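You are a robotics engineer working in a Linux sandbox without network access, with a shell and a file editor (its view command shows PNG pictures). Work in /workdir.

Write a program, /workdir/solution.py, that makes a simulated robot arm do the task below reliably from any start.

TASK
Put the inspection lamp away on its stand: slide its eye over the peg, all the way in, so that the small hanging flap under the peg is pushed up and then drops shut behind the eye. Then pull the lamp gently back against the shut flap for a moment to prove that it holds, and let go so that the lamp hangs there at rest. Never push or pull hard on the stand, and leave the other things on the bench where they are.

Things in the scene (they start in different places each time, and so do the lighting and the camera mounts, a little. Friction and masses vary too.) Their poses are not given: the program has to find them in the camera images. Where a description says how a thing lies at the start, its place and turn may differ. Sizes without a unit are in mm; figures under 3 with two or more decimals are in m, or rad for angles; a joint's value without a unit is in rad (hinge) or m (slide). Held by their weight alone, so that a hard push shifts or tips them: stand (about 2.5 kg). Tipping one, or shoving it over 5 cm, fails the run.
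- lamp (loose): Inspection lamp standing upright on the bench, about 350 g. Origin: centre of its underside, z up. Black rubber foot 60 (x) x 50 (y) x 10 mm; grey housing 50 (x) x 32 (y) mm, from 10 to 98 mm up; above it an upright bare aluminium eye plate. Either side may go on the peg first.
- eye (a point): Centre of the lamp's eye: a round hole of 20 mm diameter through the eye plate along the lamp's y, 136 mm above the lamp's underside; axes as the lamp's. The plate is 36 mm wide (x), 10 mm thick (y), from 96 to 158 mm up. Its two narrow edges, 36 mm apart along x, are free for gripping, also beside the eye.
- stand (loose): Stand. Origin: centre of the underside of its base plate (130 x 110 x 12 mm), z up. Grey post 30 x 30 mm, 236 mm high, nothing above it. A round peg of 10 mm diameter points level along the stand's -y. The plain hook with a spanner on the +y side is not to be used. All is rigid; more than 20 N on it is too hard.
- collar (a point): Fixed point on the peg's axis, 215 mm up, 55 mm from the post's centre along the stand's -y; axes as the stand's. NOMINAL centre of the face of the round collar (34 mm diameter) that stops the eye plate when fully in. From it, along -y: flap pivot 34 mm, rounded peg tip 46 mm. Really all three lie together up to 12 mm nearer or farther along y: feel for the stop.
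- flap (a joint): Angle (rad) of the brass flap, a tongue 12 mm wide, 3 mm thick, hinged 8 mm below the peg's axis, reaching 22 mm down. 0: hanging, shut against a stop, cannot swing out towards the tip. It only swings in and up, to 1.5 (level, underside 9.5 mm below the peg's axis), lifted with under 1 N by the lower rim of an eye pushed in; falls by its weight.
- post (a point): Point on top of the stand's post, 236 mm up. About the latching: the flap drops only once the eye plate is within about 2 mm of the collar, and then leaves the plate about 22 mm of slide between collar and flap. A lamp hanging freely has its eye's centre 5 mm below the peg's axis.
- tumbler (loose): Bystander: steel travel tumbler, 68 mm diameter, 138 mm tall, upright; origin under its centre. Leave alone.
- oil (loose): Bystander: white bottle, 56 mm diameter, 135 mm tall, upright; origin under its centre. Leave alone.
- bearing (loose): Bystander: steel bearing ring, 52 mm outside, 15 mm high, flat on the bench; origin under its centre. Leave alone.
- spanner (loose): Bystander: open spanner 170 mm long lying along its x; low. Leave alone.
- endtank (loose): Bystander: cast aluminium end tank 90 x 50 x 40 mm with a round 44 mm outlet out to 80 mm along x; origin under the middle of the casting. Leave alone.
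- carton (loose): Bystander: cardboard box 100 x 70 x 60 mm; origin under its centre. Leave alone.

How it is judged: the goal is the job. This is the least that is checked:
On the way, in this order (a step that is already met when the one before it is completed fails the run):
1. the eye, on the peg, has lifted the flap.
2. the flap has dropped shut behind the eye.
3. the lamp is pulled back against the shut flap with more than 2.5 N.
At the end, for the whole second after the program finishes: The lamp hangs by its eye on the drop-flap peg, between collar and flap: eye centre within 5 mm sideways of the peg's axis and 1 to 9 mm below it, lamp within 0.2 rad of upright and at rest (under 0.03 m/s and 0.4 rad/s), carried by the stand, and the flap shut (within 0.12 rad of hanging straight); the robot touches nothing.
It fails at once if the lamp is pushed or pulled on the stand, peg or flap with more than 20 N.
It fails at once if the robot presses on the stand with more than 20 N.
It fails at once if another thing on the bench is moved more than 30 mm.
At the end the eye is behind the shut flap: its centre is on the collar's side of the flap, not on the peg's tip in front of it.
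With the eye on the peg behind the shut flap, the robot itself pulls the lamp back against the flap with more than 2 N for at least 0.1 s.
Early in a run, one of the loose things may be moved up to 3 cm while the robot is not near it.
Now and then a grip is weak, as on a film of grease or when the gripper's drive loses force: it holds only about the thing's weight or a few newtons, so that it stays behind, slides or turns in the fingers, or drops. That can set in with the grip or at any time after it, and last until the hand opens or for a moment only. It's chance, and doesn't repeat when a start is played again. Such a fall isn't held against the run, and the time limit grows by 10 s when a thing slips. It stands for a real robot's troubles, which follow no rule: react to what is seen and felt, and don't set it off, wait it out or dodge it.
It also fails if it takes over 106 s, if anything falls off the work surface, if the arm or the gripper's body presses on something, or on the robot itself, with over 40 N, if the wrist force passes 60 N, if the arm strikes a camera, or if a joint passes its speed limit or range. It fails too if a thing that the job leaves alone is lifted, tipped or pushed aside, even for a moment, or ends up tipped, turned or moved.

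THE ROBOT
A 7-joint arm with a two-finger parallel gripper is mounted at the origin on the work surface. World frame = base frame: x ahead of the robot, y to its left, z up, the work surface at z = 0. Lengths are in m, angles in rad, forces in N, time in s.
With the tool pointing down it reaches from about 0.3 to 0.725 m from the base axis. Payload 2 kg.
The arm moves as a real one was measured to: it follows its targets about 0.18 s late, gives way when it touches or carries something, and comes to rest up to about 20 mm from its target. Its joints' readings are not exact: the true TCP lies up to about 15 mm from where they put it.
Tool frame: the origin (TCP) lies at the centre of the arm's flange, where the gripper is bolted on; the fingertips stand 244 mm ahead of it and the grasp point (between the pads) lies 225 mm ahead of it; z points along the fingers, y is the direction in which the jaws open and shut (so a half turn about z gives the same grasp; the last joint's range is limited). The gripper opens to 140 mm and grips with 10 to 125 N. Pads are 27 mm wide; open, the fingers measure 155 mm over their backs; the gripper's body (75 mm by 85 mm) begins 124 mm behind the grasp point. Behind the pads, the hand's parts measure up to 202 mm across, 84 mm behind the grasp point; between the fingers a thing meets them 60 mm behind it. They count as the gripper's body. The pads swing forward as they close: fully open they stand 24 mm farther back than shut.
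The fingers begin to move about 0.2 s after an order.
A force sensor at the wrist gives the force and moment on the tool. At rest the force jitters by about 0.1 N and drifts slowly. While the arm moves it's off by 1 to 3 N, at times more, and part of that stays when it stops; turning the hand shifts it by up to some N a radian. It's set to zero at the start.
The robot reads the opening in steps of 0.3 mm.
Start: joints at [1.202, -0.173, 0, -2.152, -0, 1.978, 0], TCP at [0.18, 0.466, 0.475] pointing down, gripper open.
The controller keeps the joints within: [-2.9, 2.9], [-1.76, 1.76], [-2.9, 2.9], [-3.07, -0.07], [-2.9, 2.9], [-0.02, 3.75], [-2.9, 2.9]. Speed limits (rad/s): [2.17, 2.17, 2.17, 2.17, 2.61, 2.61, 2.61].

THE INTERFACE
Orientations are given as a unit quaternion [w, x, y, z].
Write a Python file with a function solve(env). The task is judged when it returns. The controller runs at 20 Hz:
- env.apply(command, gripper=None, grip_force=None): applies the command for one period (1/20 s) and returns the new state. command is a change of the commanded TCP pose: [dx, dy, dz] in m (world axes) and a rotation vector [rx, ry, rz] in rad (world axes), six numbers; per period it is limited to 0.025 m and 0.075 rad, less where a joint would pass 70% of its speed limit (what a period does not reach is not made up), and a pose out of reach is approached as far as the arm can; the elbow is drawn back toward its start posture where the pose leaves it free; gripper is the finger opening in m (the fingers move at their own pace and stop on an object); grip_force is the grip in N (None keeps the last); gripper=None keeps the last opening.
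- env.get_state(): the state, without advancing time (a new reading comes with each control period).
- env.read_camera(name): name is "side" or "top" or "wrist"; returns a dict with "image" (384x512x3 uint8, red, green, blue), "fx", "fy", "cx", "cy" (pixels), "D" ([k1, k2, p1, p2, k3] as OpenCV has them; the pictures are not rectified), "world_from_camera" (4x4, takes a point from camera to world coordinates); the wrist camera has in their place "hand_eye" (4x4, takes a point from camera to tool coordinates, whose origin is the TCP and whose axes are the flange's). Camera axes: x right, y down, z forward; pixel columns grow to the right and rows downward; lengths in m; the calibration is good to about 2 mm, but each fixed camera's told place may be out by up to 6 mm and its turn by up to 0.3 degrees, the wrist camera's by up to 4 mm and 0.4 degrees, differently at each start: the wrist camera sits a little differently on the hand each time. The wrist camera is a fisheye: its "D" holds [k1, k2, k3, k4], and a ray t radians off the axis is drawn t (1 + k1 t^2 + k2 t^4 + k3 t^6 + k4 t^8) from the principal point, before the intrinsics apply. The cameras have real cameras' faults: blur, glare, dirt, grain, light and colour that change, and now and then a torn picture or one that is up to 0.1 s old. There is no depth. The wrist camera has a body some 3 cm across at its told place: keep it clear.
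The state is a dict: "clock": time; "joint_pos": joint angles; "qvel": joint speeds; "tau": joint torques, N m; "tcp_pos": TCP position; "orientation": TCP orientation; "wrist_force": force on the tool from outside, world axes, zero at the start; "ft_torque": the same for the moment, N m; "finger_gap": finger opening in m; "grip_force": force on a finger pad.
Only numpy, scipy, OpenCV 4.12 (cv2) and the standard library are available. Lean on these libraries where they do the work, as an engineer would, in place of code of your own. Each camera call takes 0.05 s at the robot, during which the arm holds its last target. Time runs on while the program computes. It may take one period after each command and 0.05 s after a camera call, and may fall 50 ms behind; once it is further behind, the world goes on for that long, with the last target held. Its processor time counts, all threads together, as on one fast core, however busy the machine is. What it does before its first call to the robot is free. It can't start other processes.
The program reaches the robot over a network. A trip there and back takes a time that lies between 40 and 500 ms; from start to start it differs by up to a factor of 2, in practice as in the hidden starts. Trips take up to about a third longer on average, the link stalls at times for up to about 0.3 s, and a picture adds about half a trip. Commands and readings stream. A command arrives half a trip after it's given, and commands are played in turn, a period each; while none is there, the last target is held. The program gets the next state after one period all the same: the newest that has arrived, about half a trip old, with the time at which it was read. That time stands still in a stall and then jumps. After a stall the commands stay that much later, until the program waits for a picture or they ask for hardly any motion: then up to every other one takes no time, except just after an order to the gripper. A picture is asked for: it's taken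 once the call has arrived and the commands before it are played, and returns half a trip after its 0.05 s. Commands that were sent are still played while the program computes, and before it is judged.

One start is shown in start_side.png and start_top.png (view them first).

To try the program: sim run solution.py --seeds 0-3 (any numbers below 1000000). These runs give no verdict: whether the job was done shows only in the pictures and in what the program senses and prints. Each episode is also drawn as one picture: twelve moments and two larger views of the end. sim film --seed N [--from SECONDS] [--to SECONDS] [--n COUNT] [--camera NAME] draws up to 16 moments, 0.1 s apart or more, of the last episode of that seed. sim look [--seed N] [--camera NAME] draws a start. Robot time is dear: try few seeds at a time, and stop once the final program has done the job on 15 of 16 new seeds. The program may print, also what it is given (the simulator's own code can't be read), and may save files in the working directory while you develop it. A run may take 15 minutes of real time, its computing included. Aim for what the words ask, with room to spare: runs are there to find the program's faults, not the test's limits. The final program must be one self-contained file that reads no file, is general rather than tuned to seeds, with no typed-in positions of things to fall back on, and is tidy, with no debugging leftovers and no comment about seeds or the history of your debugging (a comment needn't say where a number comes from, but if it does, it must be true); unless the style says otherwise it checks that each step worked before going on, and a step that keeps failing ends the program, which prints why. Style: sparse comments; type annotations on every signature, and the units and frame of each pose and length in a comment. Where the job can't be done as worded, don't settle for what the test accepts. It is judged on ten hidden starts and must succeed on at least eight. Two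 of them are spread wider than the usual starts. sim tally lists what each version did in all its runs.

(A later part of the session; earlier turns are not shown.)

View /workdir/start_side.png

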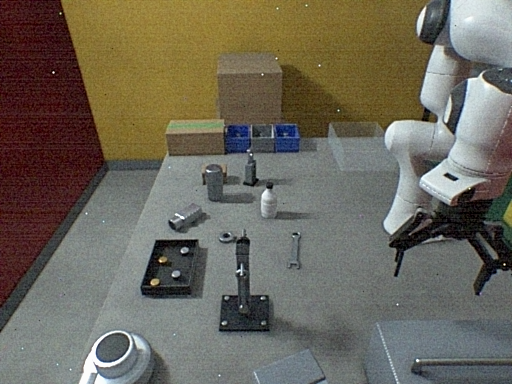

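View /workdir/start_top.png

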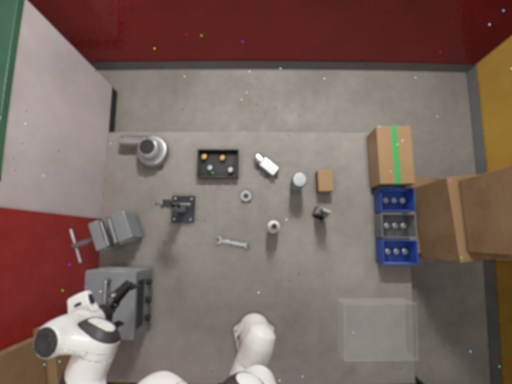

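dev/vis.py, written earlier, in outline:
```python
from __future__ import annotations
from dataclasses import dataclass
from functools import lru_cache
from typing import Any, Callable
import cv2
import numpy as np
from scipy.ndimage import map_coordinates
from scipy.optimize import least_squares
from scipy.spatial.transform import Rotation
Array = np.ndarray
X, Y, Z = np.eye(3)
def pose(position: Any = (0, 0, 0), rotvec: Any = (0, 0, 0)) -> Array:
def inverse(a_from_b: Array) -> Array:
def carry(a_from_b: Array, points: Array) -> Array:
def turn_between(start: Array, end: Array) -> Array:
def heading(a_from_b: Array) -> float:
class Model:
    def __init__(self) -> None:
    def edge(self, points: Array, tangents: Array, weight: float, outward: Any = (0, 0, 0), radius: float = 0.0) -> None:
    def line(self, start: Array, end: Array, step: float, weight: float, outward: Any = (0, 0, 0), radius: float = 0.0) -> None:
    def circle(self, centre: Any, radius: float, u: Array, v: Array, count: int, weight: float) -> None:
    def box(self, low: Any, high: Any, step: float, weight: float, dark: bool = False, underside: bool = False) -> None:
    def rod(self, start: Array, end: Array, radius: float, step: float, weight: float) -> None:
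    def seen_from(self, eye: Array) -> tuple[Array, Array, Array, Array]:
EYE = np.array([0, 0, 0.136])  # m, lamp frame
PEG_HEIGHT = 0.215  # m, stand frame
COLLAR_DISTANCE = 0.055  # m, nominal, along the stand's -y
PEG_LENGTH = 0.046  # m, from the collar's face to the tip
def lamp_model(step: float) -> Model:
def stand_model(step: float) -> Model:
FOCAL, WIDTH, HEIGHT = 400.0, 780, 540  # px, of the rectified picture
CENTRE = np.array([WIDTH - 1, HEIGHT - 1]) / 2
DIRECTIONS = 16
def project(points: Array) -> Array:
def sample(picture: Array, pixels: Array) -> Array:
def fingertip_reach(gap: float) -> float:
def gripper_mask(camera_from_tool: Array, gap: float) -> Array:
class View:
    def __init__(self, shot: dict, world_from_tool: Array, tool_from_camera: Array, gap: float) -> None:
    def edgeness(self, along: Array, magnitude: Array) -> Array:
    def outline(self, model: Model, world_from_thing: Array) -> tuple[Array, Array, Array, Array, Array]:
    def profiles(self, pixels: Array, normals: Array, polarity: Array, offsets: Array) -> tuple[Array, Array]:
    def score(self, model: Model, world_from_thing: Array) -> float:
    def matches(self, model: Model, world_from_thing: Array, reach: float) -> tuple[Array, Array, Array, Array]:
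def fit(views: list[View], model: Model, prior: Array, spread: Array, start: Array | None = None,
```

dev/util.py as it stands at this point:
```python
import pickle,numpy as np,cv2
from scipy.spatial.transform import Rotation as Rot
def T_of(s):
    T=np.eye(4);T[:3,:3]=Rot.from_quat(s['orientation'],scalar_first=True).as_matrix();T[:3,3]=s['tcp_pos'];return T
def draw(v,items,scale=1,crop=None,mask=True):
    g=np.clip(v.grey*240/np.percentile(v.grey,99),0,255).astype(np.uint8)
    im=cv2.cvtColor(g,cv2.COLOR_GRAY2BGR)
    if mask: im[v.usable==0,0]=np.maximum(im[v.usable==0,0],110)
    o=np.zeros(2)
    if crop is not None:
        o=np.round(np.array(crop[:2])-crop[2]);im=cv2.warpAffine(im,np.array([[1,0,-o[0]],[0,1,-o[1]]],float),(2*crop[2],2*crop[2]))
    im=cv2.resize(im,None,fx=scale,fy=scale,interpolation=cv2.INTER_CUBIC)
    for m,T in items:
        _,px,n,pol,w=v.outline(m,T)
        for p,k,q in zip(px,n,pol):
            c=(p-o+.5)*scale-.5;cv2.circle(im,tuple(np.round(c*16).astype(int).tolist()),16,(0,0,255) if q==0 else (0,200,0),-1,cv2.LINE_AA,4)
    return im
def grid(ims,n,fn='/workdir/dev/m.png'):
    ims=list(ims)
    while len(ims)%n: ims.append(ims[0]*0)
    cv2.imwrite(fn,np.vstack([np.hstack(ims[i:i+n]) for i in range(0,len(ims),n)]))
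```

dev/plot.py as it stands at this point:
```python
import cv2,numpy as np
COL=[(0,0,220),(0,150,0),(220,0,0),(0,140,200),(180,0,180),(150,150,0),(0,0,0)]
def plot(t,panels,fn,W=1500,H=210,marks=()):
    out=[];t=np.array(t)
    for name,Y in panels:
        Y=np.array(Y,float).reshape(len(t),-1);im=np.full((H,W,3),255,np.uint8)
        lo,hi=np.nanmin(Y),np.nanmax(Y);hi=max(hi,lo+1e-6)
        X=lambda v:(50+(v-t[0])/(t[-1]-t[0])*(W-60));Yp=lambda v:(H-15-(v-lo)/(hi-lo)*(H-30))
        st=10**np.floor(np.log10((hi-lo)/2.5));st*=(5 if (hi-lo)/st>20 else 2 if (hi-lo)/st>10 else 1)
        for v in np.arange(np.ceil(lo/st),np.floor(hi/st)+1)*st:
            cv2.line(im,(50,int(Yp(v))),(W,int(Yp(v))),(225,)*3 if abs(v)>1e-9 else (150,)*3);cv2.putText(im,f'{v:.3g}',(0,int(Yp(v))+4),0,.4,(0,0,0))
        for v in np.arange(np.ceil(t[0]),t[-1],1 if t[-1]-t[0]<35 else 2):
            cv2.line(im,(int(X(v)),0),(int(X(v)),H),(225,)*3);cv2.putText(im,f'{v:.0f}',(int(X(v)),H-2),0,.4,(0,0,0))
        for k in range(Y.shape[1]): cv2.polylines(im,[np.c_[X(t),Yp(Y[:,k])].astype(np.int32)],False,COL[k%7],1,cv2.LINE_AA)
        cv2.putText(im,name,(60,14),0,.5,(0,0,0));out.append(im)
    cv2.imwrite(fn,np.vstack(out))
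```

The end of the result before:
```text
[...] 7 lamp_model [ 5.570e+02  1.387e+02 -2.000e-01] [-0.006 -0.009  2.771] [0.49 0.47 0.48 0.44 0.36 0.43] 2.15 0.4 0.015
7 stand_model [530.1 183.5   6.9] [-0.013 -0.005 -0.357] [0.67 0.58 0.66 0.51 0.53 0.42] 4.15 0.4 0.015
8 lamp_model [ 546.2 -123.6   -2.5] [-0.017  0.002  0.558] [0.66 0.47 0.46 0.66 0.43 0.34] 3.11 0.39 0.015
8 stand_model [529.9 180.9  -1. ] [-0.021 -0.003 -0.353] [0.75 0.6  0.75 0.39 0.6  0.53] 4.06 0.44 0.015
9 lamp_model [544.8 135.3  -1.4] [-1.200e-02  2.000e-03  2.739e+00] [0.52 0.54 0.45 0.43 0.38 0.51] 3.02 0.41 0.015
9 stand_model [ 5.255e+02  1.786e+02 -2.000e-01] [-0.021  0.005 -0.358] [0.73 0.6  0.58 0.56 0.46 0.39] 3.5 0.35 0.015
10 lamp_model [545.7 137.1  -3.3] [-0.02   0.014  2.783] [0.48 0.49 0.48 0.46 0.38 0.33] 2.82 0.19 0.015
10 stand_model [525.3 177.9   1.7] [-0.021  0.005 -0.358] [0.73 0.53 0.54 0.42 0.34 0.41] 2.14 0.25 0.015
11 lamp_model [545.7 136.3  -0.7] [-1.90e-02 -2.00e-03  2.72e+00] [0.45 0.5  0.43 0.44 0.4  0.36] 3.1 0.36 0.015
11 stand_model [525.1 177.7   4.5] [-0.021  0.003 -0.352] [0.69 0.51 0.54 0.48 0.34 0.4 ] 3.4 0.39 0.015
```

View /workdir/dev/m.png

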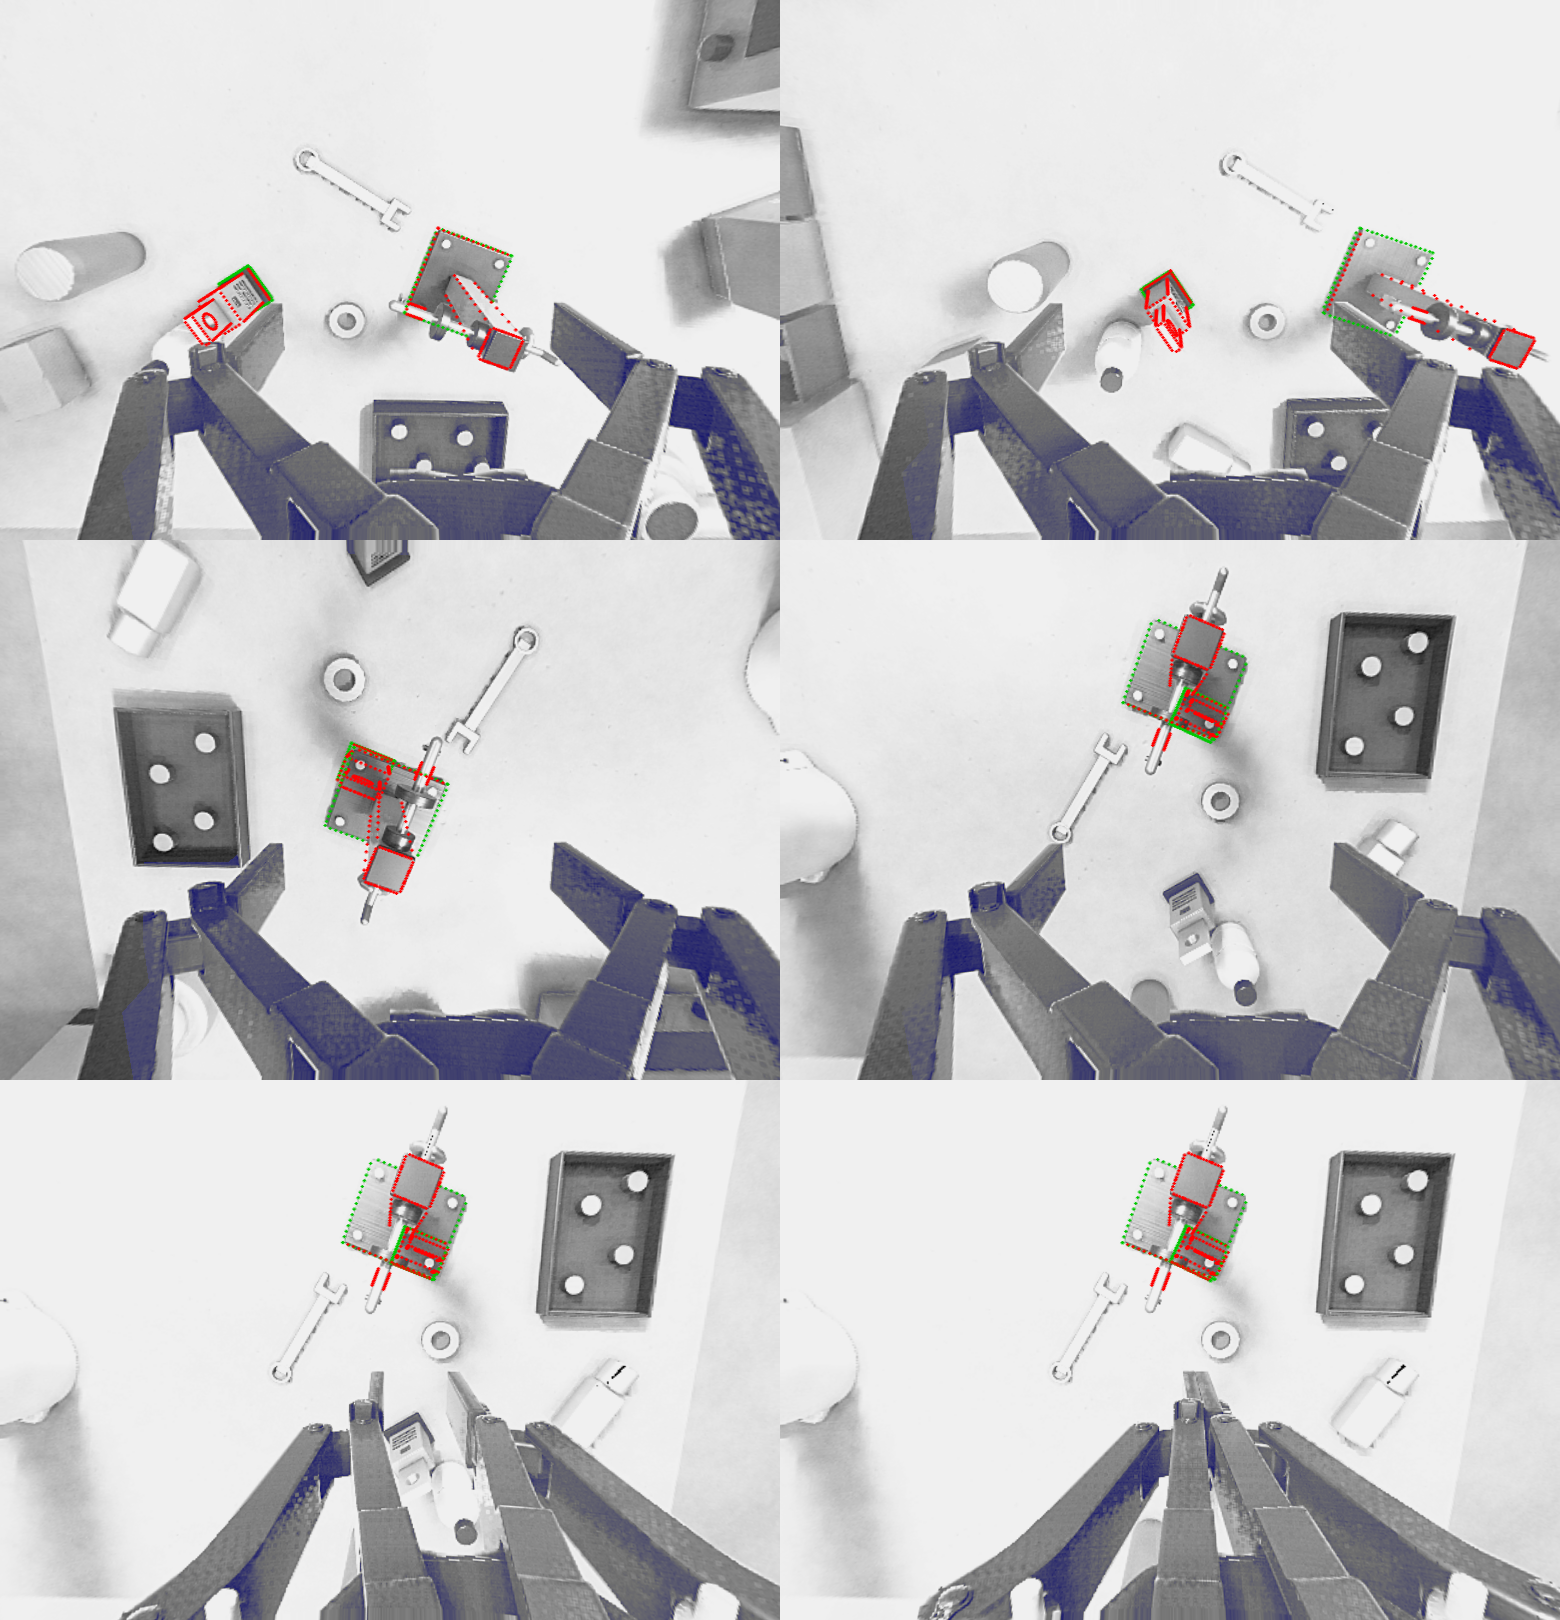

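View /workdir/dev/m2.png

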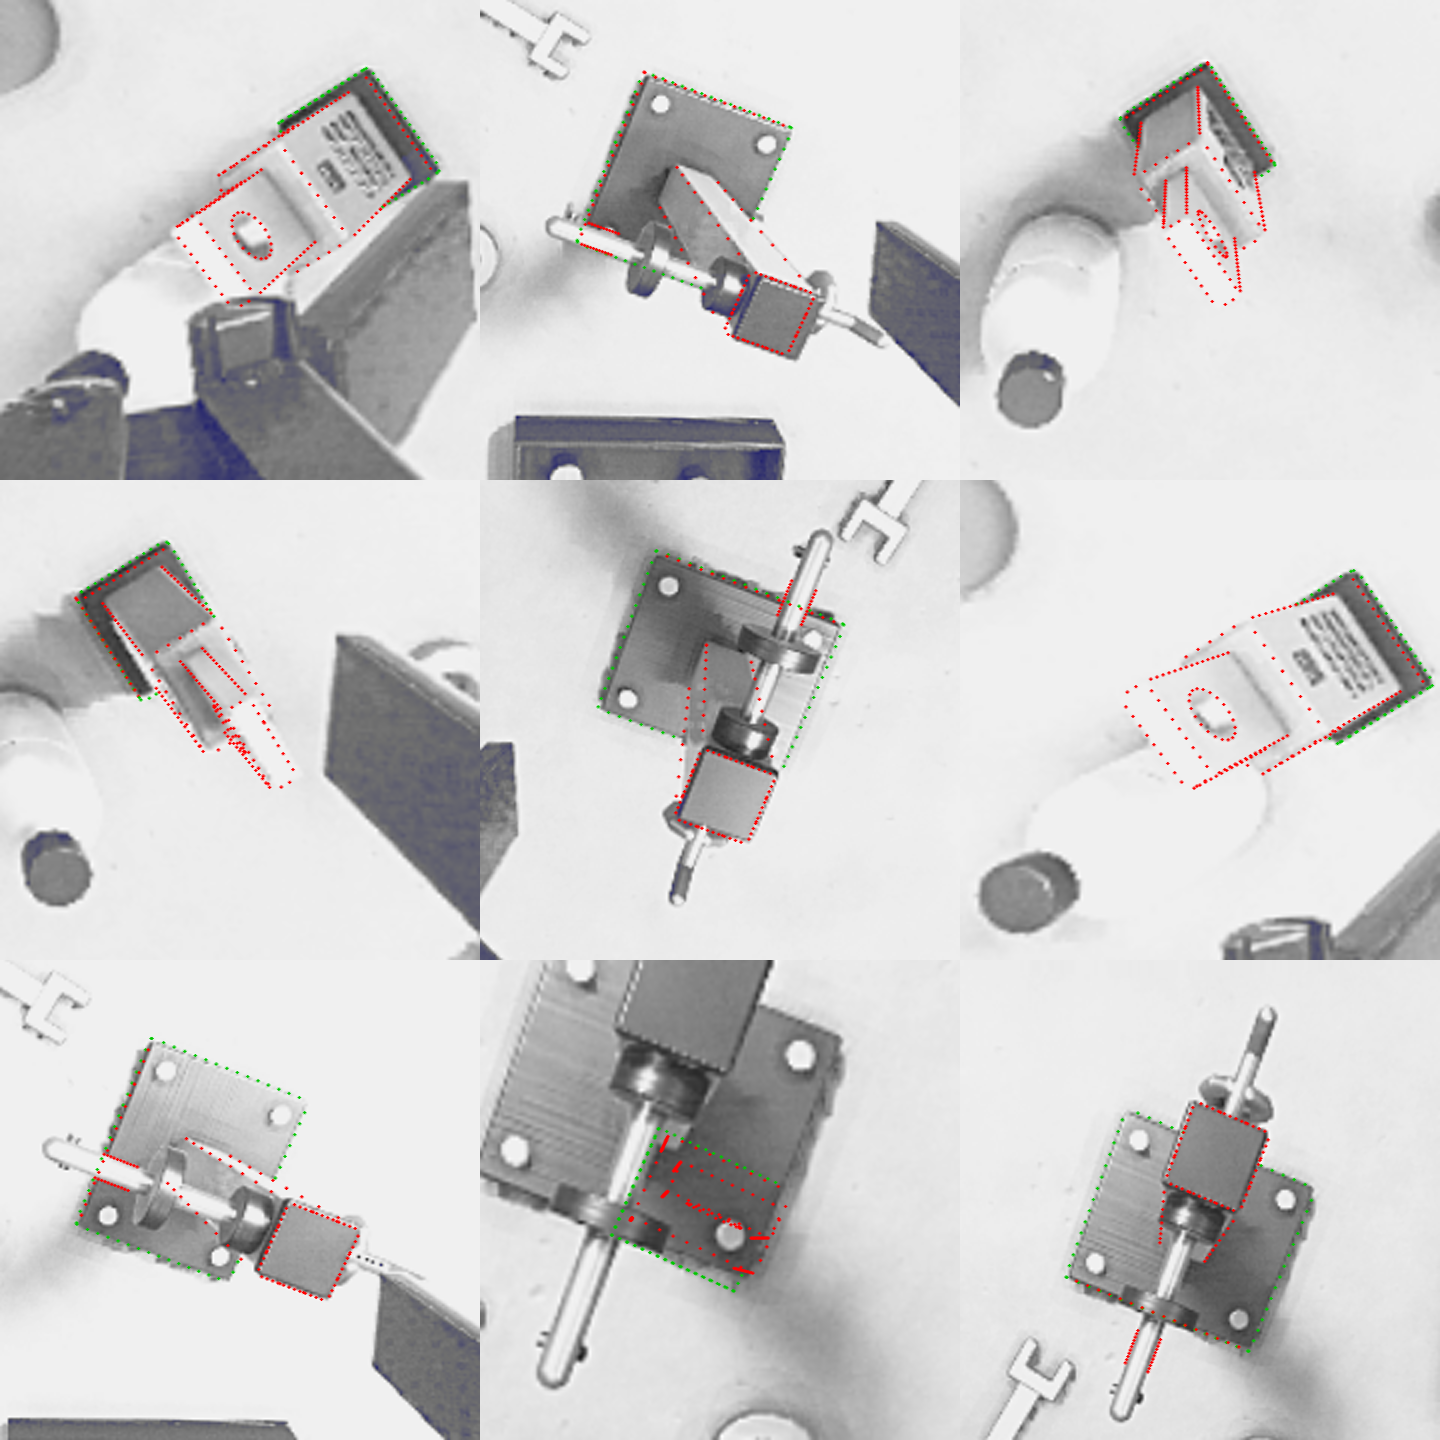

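```bash
cd /workdir/dev; cat > t2.py <<'E'
from vis import *
from util import *
log,pics=pickle.load(open('p1_0.pkl','rb'))
V=[View(c,T_of(s),c['hand_eye'],s['finger_gap']) for n,c,s in pics if n=='wrist']
he=pics[2][1]['hand_eye']
def ortho(v,CT,o,u,w,half,n=500):
    a=np.linspace(-half,half,n);P=o+a[None,:,None]*u+a[::-1,None,None]*w
    px=project(carry(CT,P)).astype(np.float32)
    im=cv2.cvtColor(np.clip(cv2.remap(v.grey,px[...,0],px[...,1],cv2.INTER_CUBIC)*1.35,0,255).astype(np.uint8),cv2.COLOR_GRAY2BGR)
    for k in np.arange(-int(half*100),int(half*100)+1)*.01:
      for j in np.arange(-int(half*100),int(half*100)+1)*.01:
        cv2.circle(im,(round((k+half)/2/half*(n-1)),round((j+half)/2/half*(n-1))),1 if k and j else 2,(0,0,255),-1)
    return im
ims=[]
for i,p in ((9,(.5255,.1786,0)),(8,(.5299,.1809,-.001))):
    v=V[i];T,s=fit([v],stand_model(.004),pose(p,(-.021,0,-.355)),np.array([.02,.02,.005,.02,.02,.2]));print(s)
    CT=inverse(v.world_from_camera)@T
    ims+=[ortho(v,CT,.015*Z,X,Y,.07),ortho(v,CT,.215*Z-.06*Y,X,Y,.06),ortho(v,CT,.236*Z,X,Y,.03)]
v=V[9];CT=inverse(he)
ims+=[ortho(v,CT,np.array([0,.07,.20]),X,Z,.05),ortho(v,CT,np.array([0,-.07,.20]),X,Z,.05),ortho(V[10],CT,np.array([0,-.018,.22]),X,Z,.05)]
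grid(ims,3)
m=Model()
for s in (-1,1): m.box((-.0135,min(s*.07,s*.0775),.155),(.0135,max(s*.07,s*.0775),.22),.003,1,underside=True)
ims=[]
for s in (-1,1): ims.append(draw(v,[(m,v.world_from_tool)],6,(*project(carry(CT,np.array([0,s*.075,.2]))),60),False))
for s in (-1,1): ims.append(draw(V[0],[(m,V[0].world_from_tool)],6,(*project(carry(CT,np.array([0,s*.075,.2]))),60),False))
grid(ims,2,'m2.png')
E
OMP_NUM_THREADS=1 python3 t2.py
```

View /workdir/dev/m.png

View /workdir/dev/m2.png

```text
0.7643936984728011
0.7508001780974378
```

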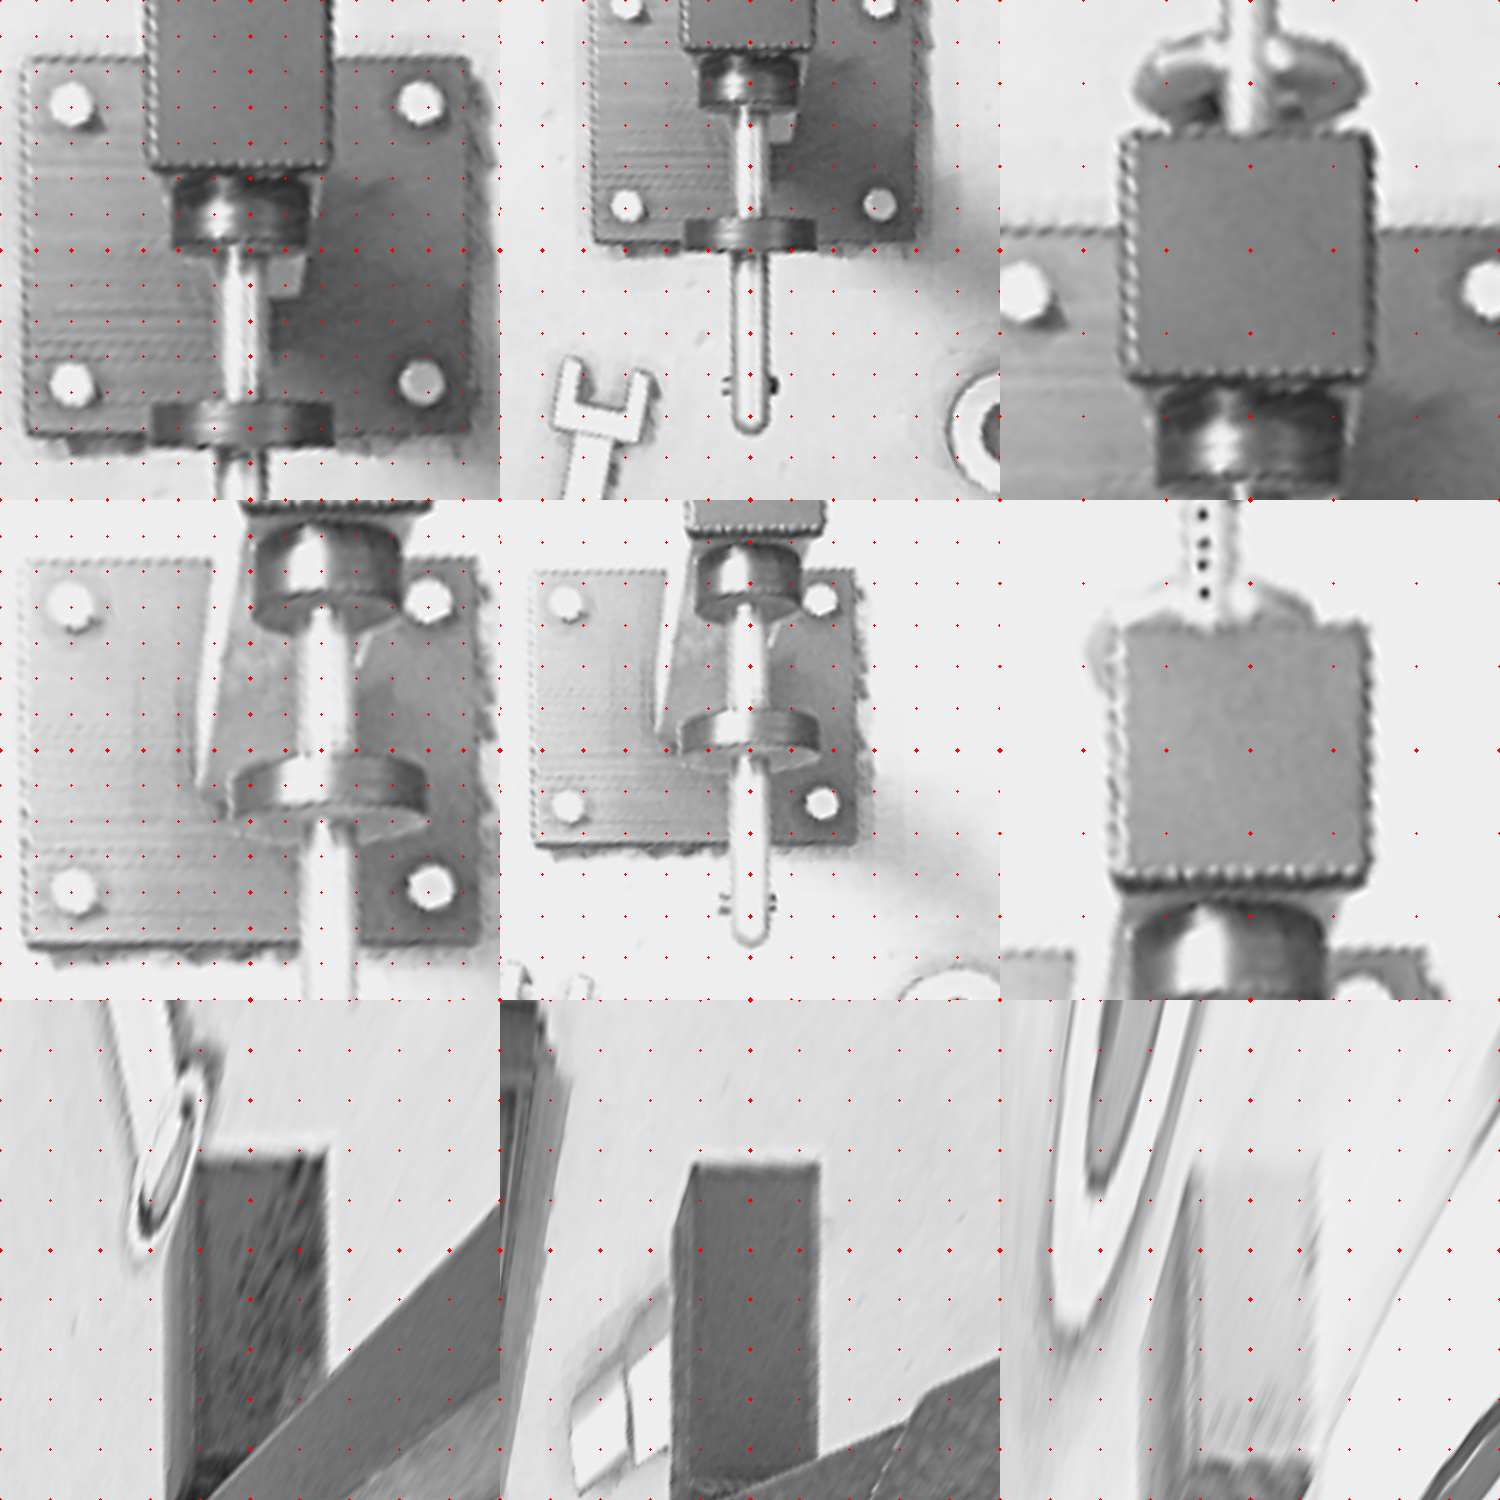

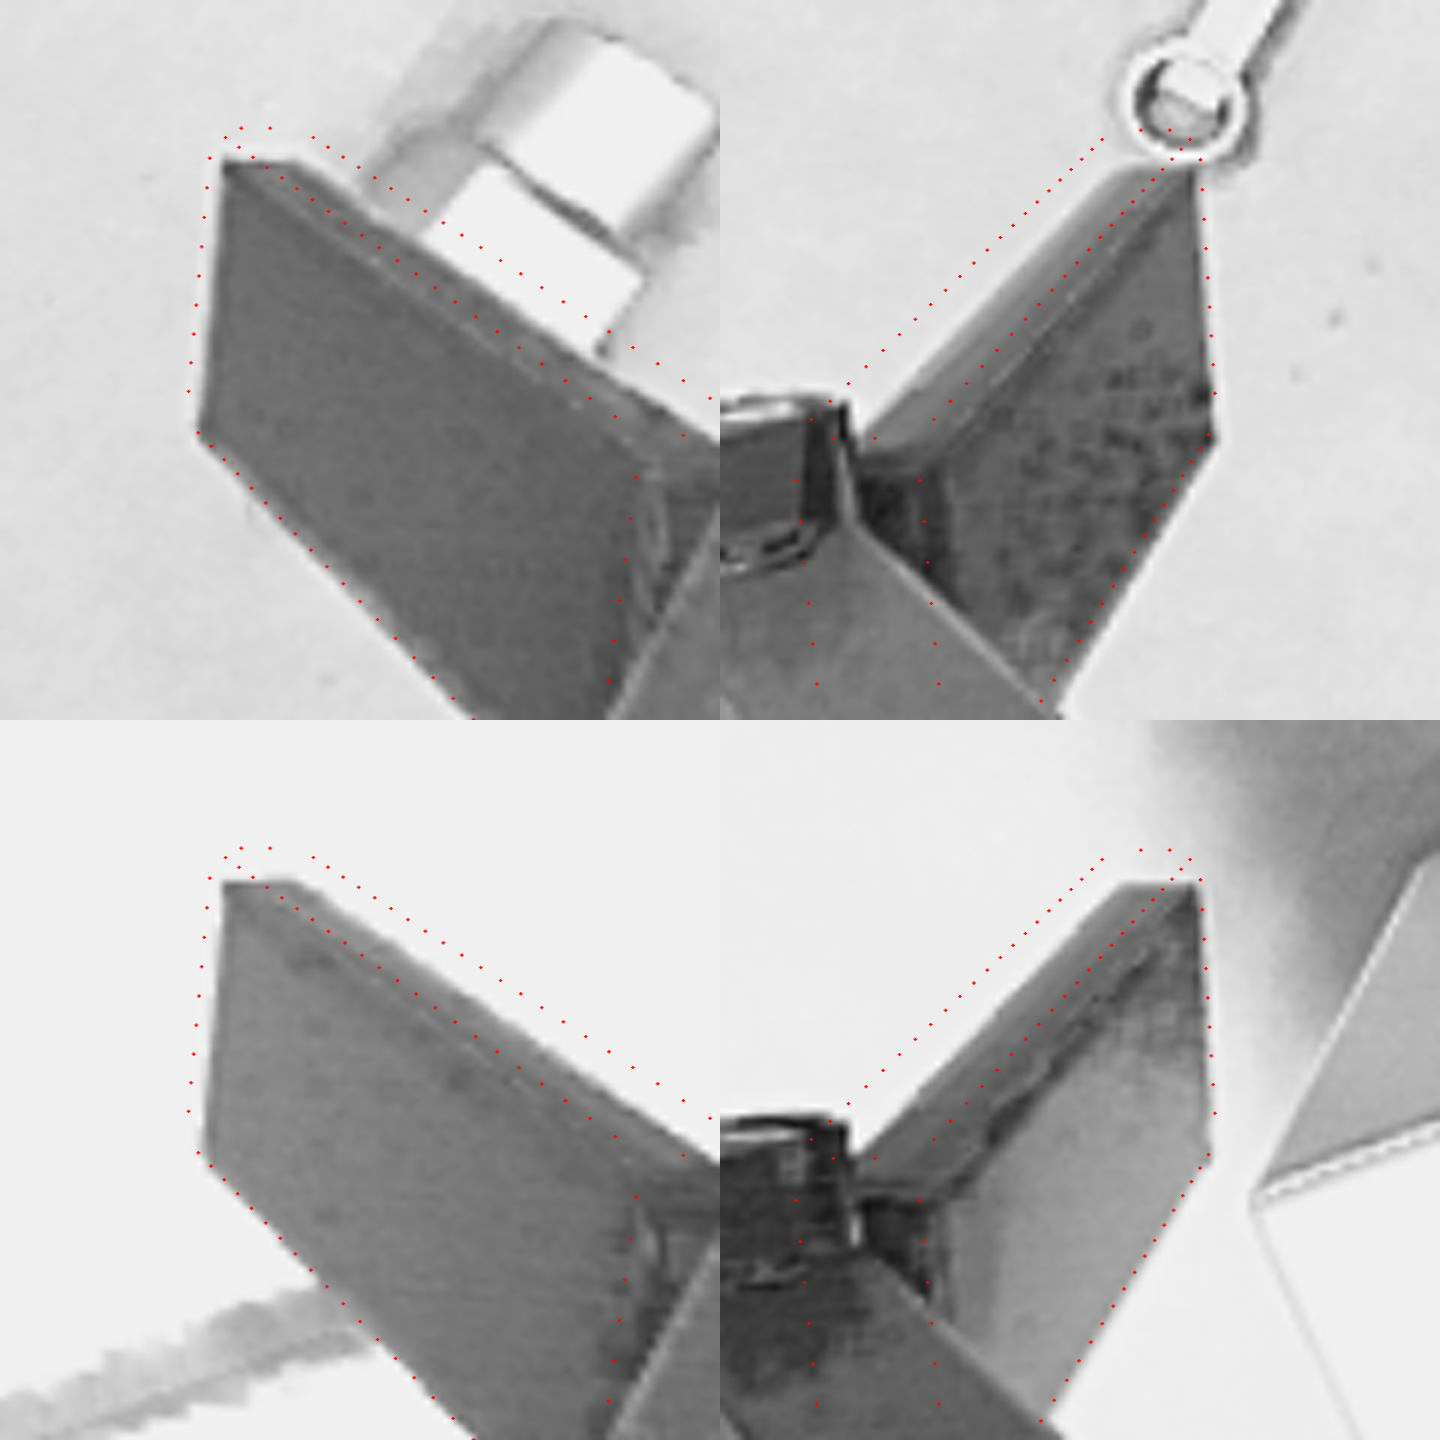

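```bash
cd /workdir/dev; cat > kin.py <<'E'
import numpy as np
from vis import pose,X,Z
DH=[(0,.333,0),(0,0,-1),(0,.316,1),(.0825,0,1),(-.0825,.384,-1),(0,0,1),(.088,.107,1)]
def fkj(q):
    T=np.eye(4);ax=[];o=[]
    for (a,d,al),th in zip(DH,q):
        T=T@pose((a,0,0),X*al*np.pi/2)@pose((0,0,d),Z*th);ax.append(T[:3,2]);o.append(T[:3,3])
    ax=np.array(ax);return T,np.vstack([np.cross(ax,T[:3,3]-np.array(o)).T,ax.T])
E
cat > t3.py <<'E'
from util import *;from kin import *;from plot import plot
log,pics=pickle.load(open('p1_0.pkl','rb'))
S=[s for p,R,s in log];t=[s['clock'] for s in S]
for k in (0,200,500): print(np.abs(fkj(S[k]['joint_pos'])[0]-T_of(S[k])).max())
tau=np.array([s['tau'] for s in S]);qv=np.array([s['qvel'] for s in S])
plot(t,[(f'tau{j+1}, qvel',np.c_[tau[:,j]-(tau[:,j].mean() if j in(1,3,5) else 0),np.clip(qv[:,j]*20,-1,1)]) for j in range(7)],'m.png')
E
python3 t3.py
```

View /workdir/dev/m.png

```text
3.3999476935497874e-05
3.399841900175726e-05
3.399652122504371e-05
```

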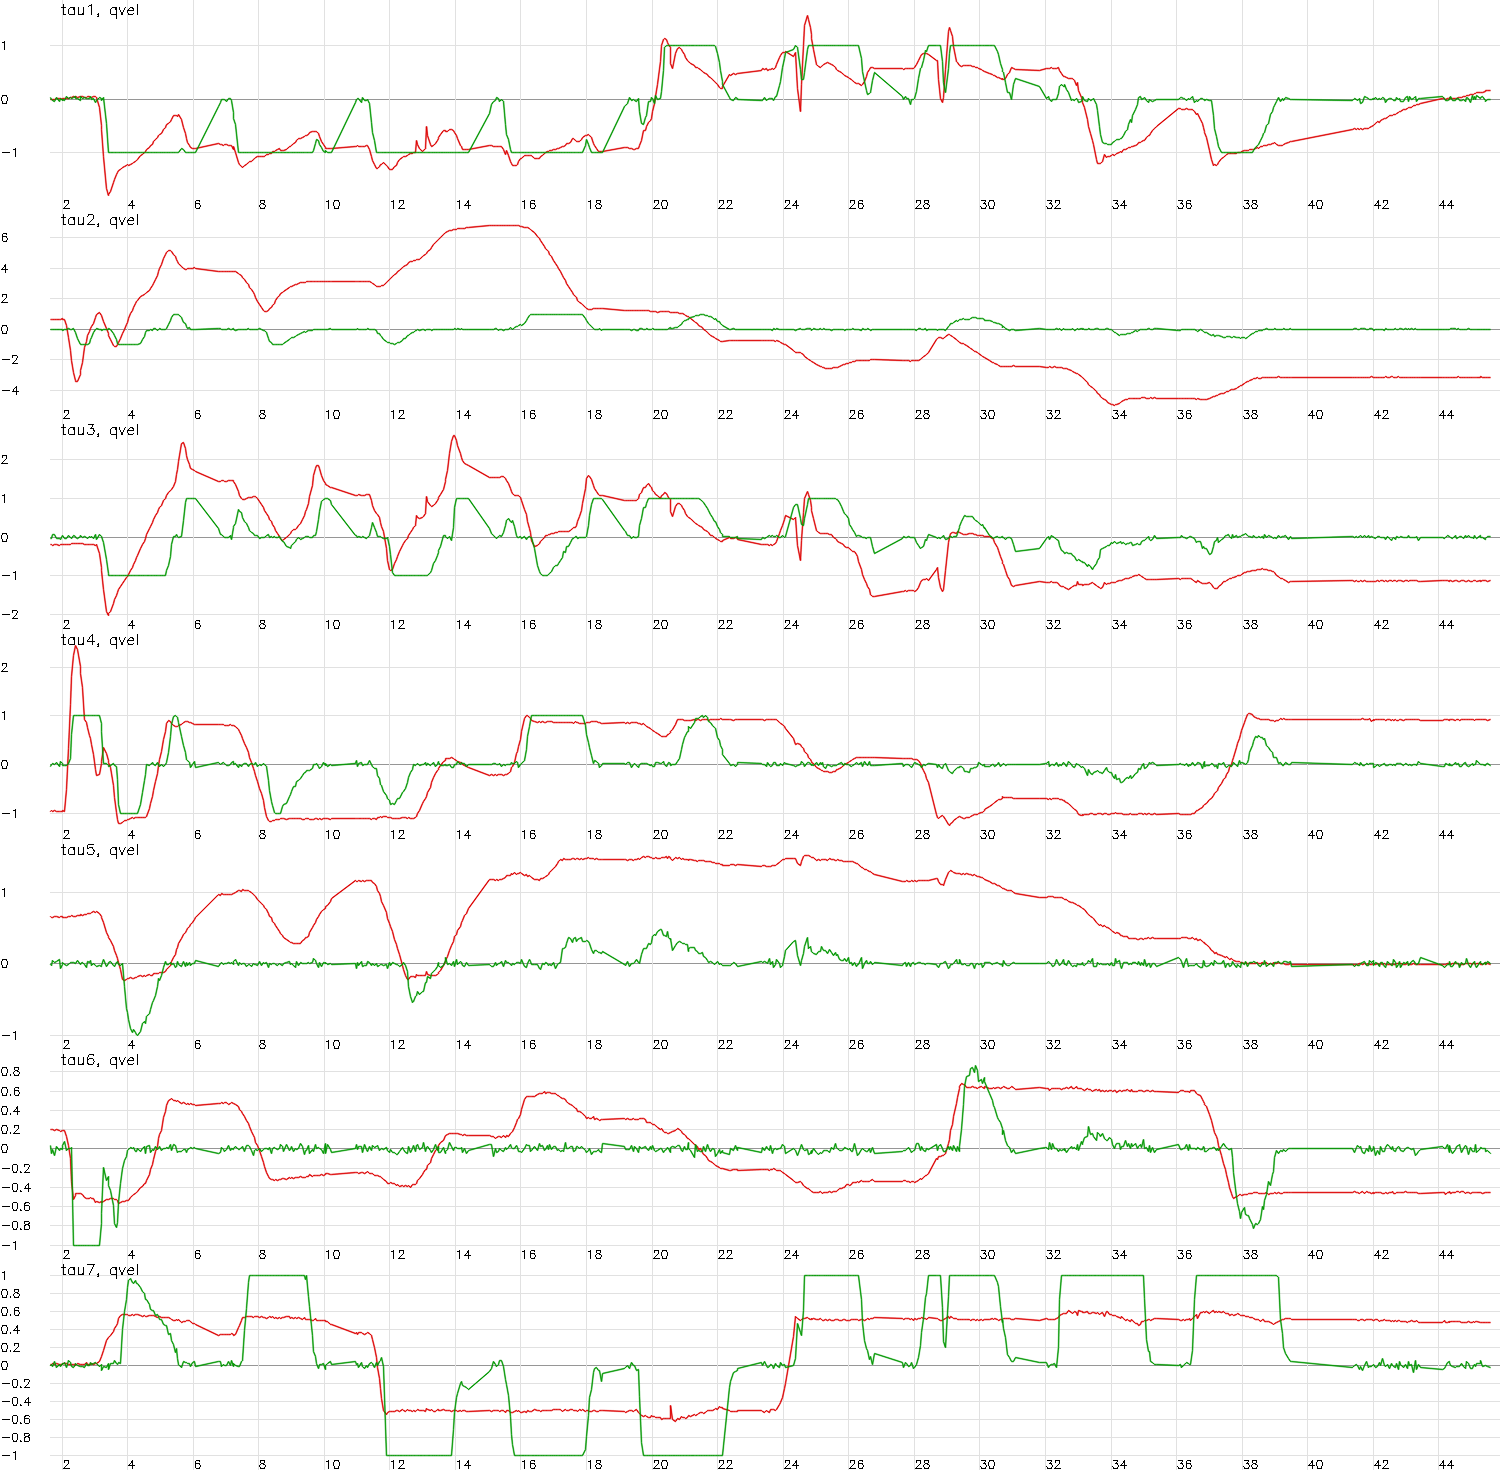

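```bash
cd /workdir/dev; cat > t4.py <<'E'
from util import *;from kin import *;from plot import plot;from vis import *
log,pics=pickle.load(open('p1_0.pkl','rb'))
S=[s for p,R,s in log];t=np.array([s['clock'] for s in S])
M=[4.970684,.646926,3.228604,3.587895,1.225946,1.666555,.735522]
C=[(.003875,.002081,-.04762),(-.003141,-.02872,.003495),(.027518,.039252,-.066502),(-.05317,.104419,.027454),(-.011953,.041065,-.038437),(.060149,-.014117,-.010517),(.010517,-.004252,.061597-.107)]
def grav(q,ex):
    T=np.eye(4);Ts=[]
    for (a,d,al),th in zip(DH,q): T=T@pose((a,0,0),X*al*np.pi/2)@pose((0,0,d),Z*th);Ts.append(T)
    def one(k,c,m): return np.array([np.cross(carry(Ts[k],np.array(c))-Ts[j][:3,3],Z*9.81*m)@Ts[j][:3,2] if j<=k else 0 for j in range(7)])
    return sum(one(k,C[k],M[k]) for k in range(7)),one(6,(0,0,.07),1)
tau=np.array([s['tau'] for s in S]);qv=np.array([s['qvel'] for s in S])
G=[grav(s['joint_pos'],0) for s in S];G0=np.array([g[0] for g in G]);G1=np.array([g[1] for g in G])
s0=pics[0][2];g0,g1=grav(s0['joint_pos'],0);print((s0['tau']-g0),g1)
idx=[i for i in range(14,len(S)) if np.abs(log[i][0]-log[i-14][0]).max()<2e-3 and np.abs(log[i][1]-log[i-14][1]).max()<2e-3]
print(len(idx))
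Js=[fkj(S[i]['joint_pos'])[1] for i in idx]
E=np.array([np.r_[log[i][0]-S[i]['tcp_pos'],Rot.from_matrix(log[i][1]@T_of(S[i])[:3,:3].T).as_rotvec()] for i in idx])
Kq=np.diag([40,30,50,25,35,25,10.])
def res(p):
    out=[]
    for i,J,e in zip(idx,Js,E):
        K=J.T@np.diag([p[0]]*3+[p[1]]*3)@J+Kq*p[2]
        out.append((J@np.linalg.solve(K,tau[i]-G0[i]-p[3]*G1[i])+np.r_[p[4:7]*1e-3,0,0,0]-e)*[1e3,1e3,1e3,250,250,250])
    return np.ravel(out)
r=least_squares(res,[500,15,1,1,0,0,0],x_scale=[100,5,.3,.1,1,1,1]);print(r.x,r.fun.reshape(-1,6).std(0))
fr=tau-G0-r.x[3]*G1
for j in range(7): print(j,[round(float(np.median(fr[(qv[:,j]*s>.01)&(qv[:,j]*s<.15),j])),2) for s in (1,-1)])
E
python3 t4.py
```

```text
[ 0.00656038 -5.8712169  -0.04031471  5.32878707  0.02555605  1.03643349
  0.01458323] [ 0.00000000e+00 -4.90755901e+00 -2.62227253e-07  4.62866653e+00
  4.61910646e-07  8.53633920e-01 -1.48838327e-19]
170
[ 3.25321287e+02  1.25038251e+01  1.29879704e+00  1.17178301e+00
 -6.47370788e-02  8.58933198e-01 -5.97918731e-01] [0.31005738 0.5352325  0.27930652 0.84174866 0.50851461 0.40076257]
0 [0.6, -0.95]
1 [0.24, -2.14]
2 [0.46, -1.03]
3 [1.72, -0.3]
4 [0.78, -0.88]
5 [0.58, -0.67]
6 [0.52, -0.51]
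```

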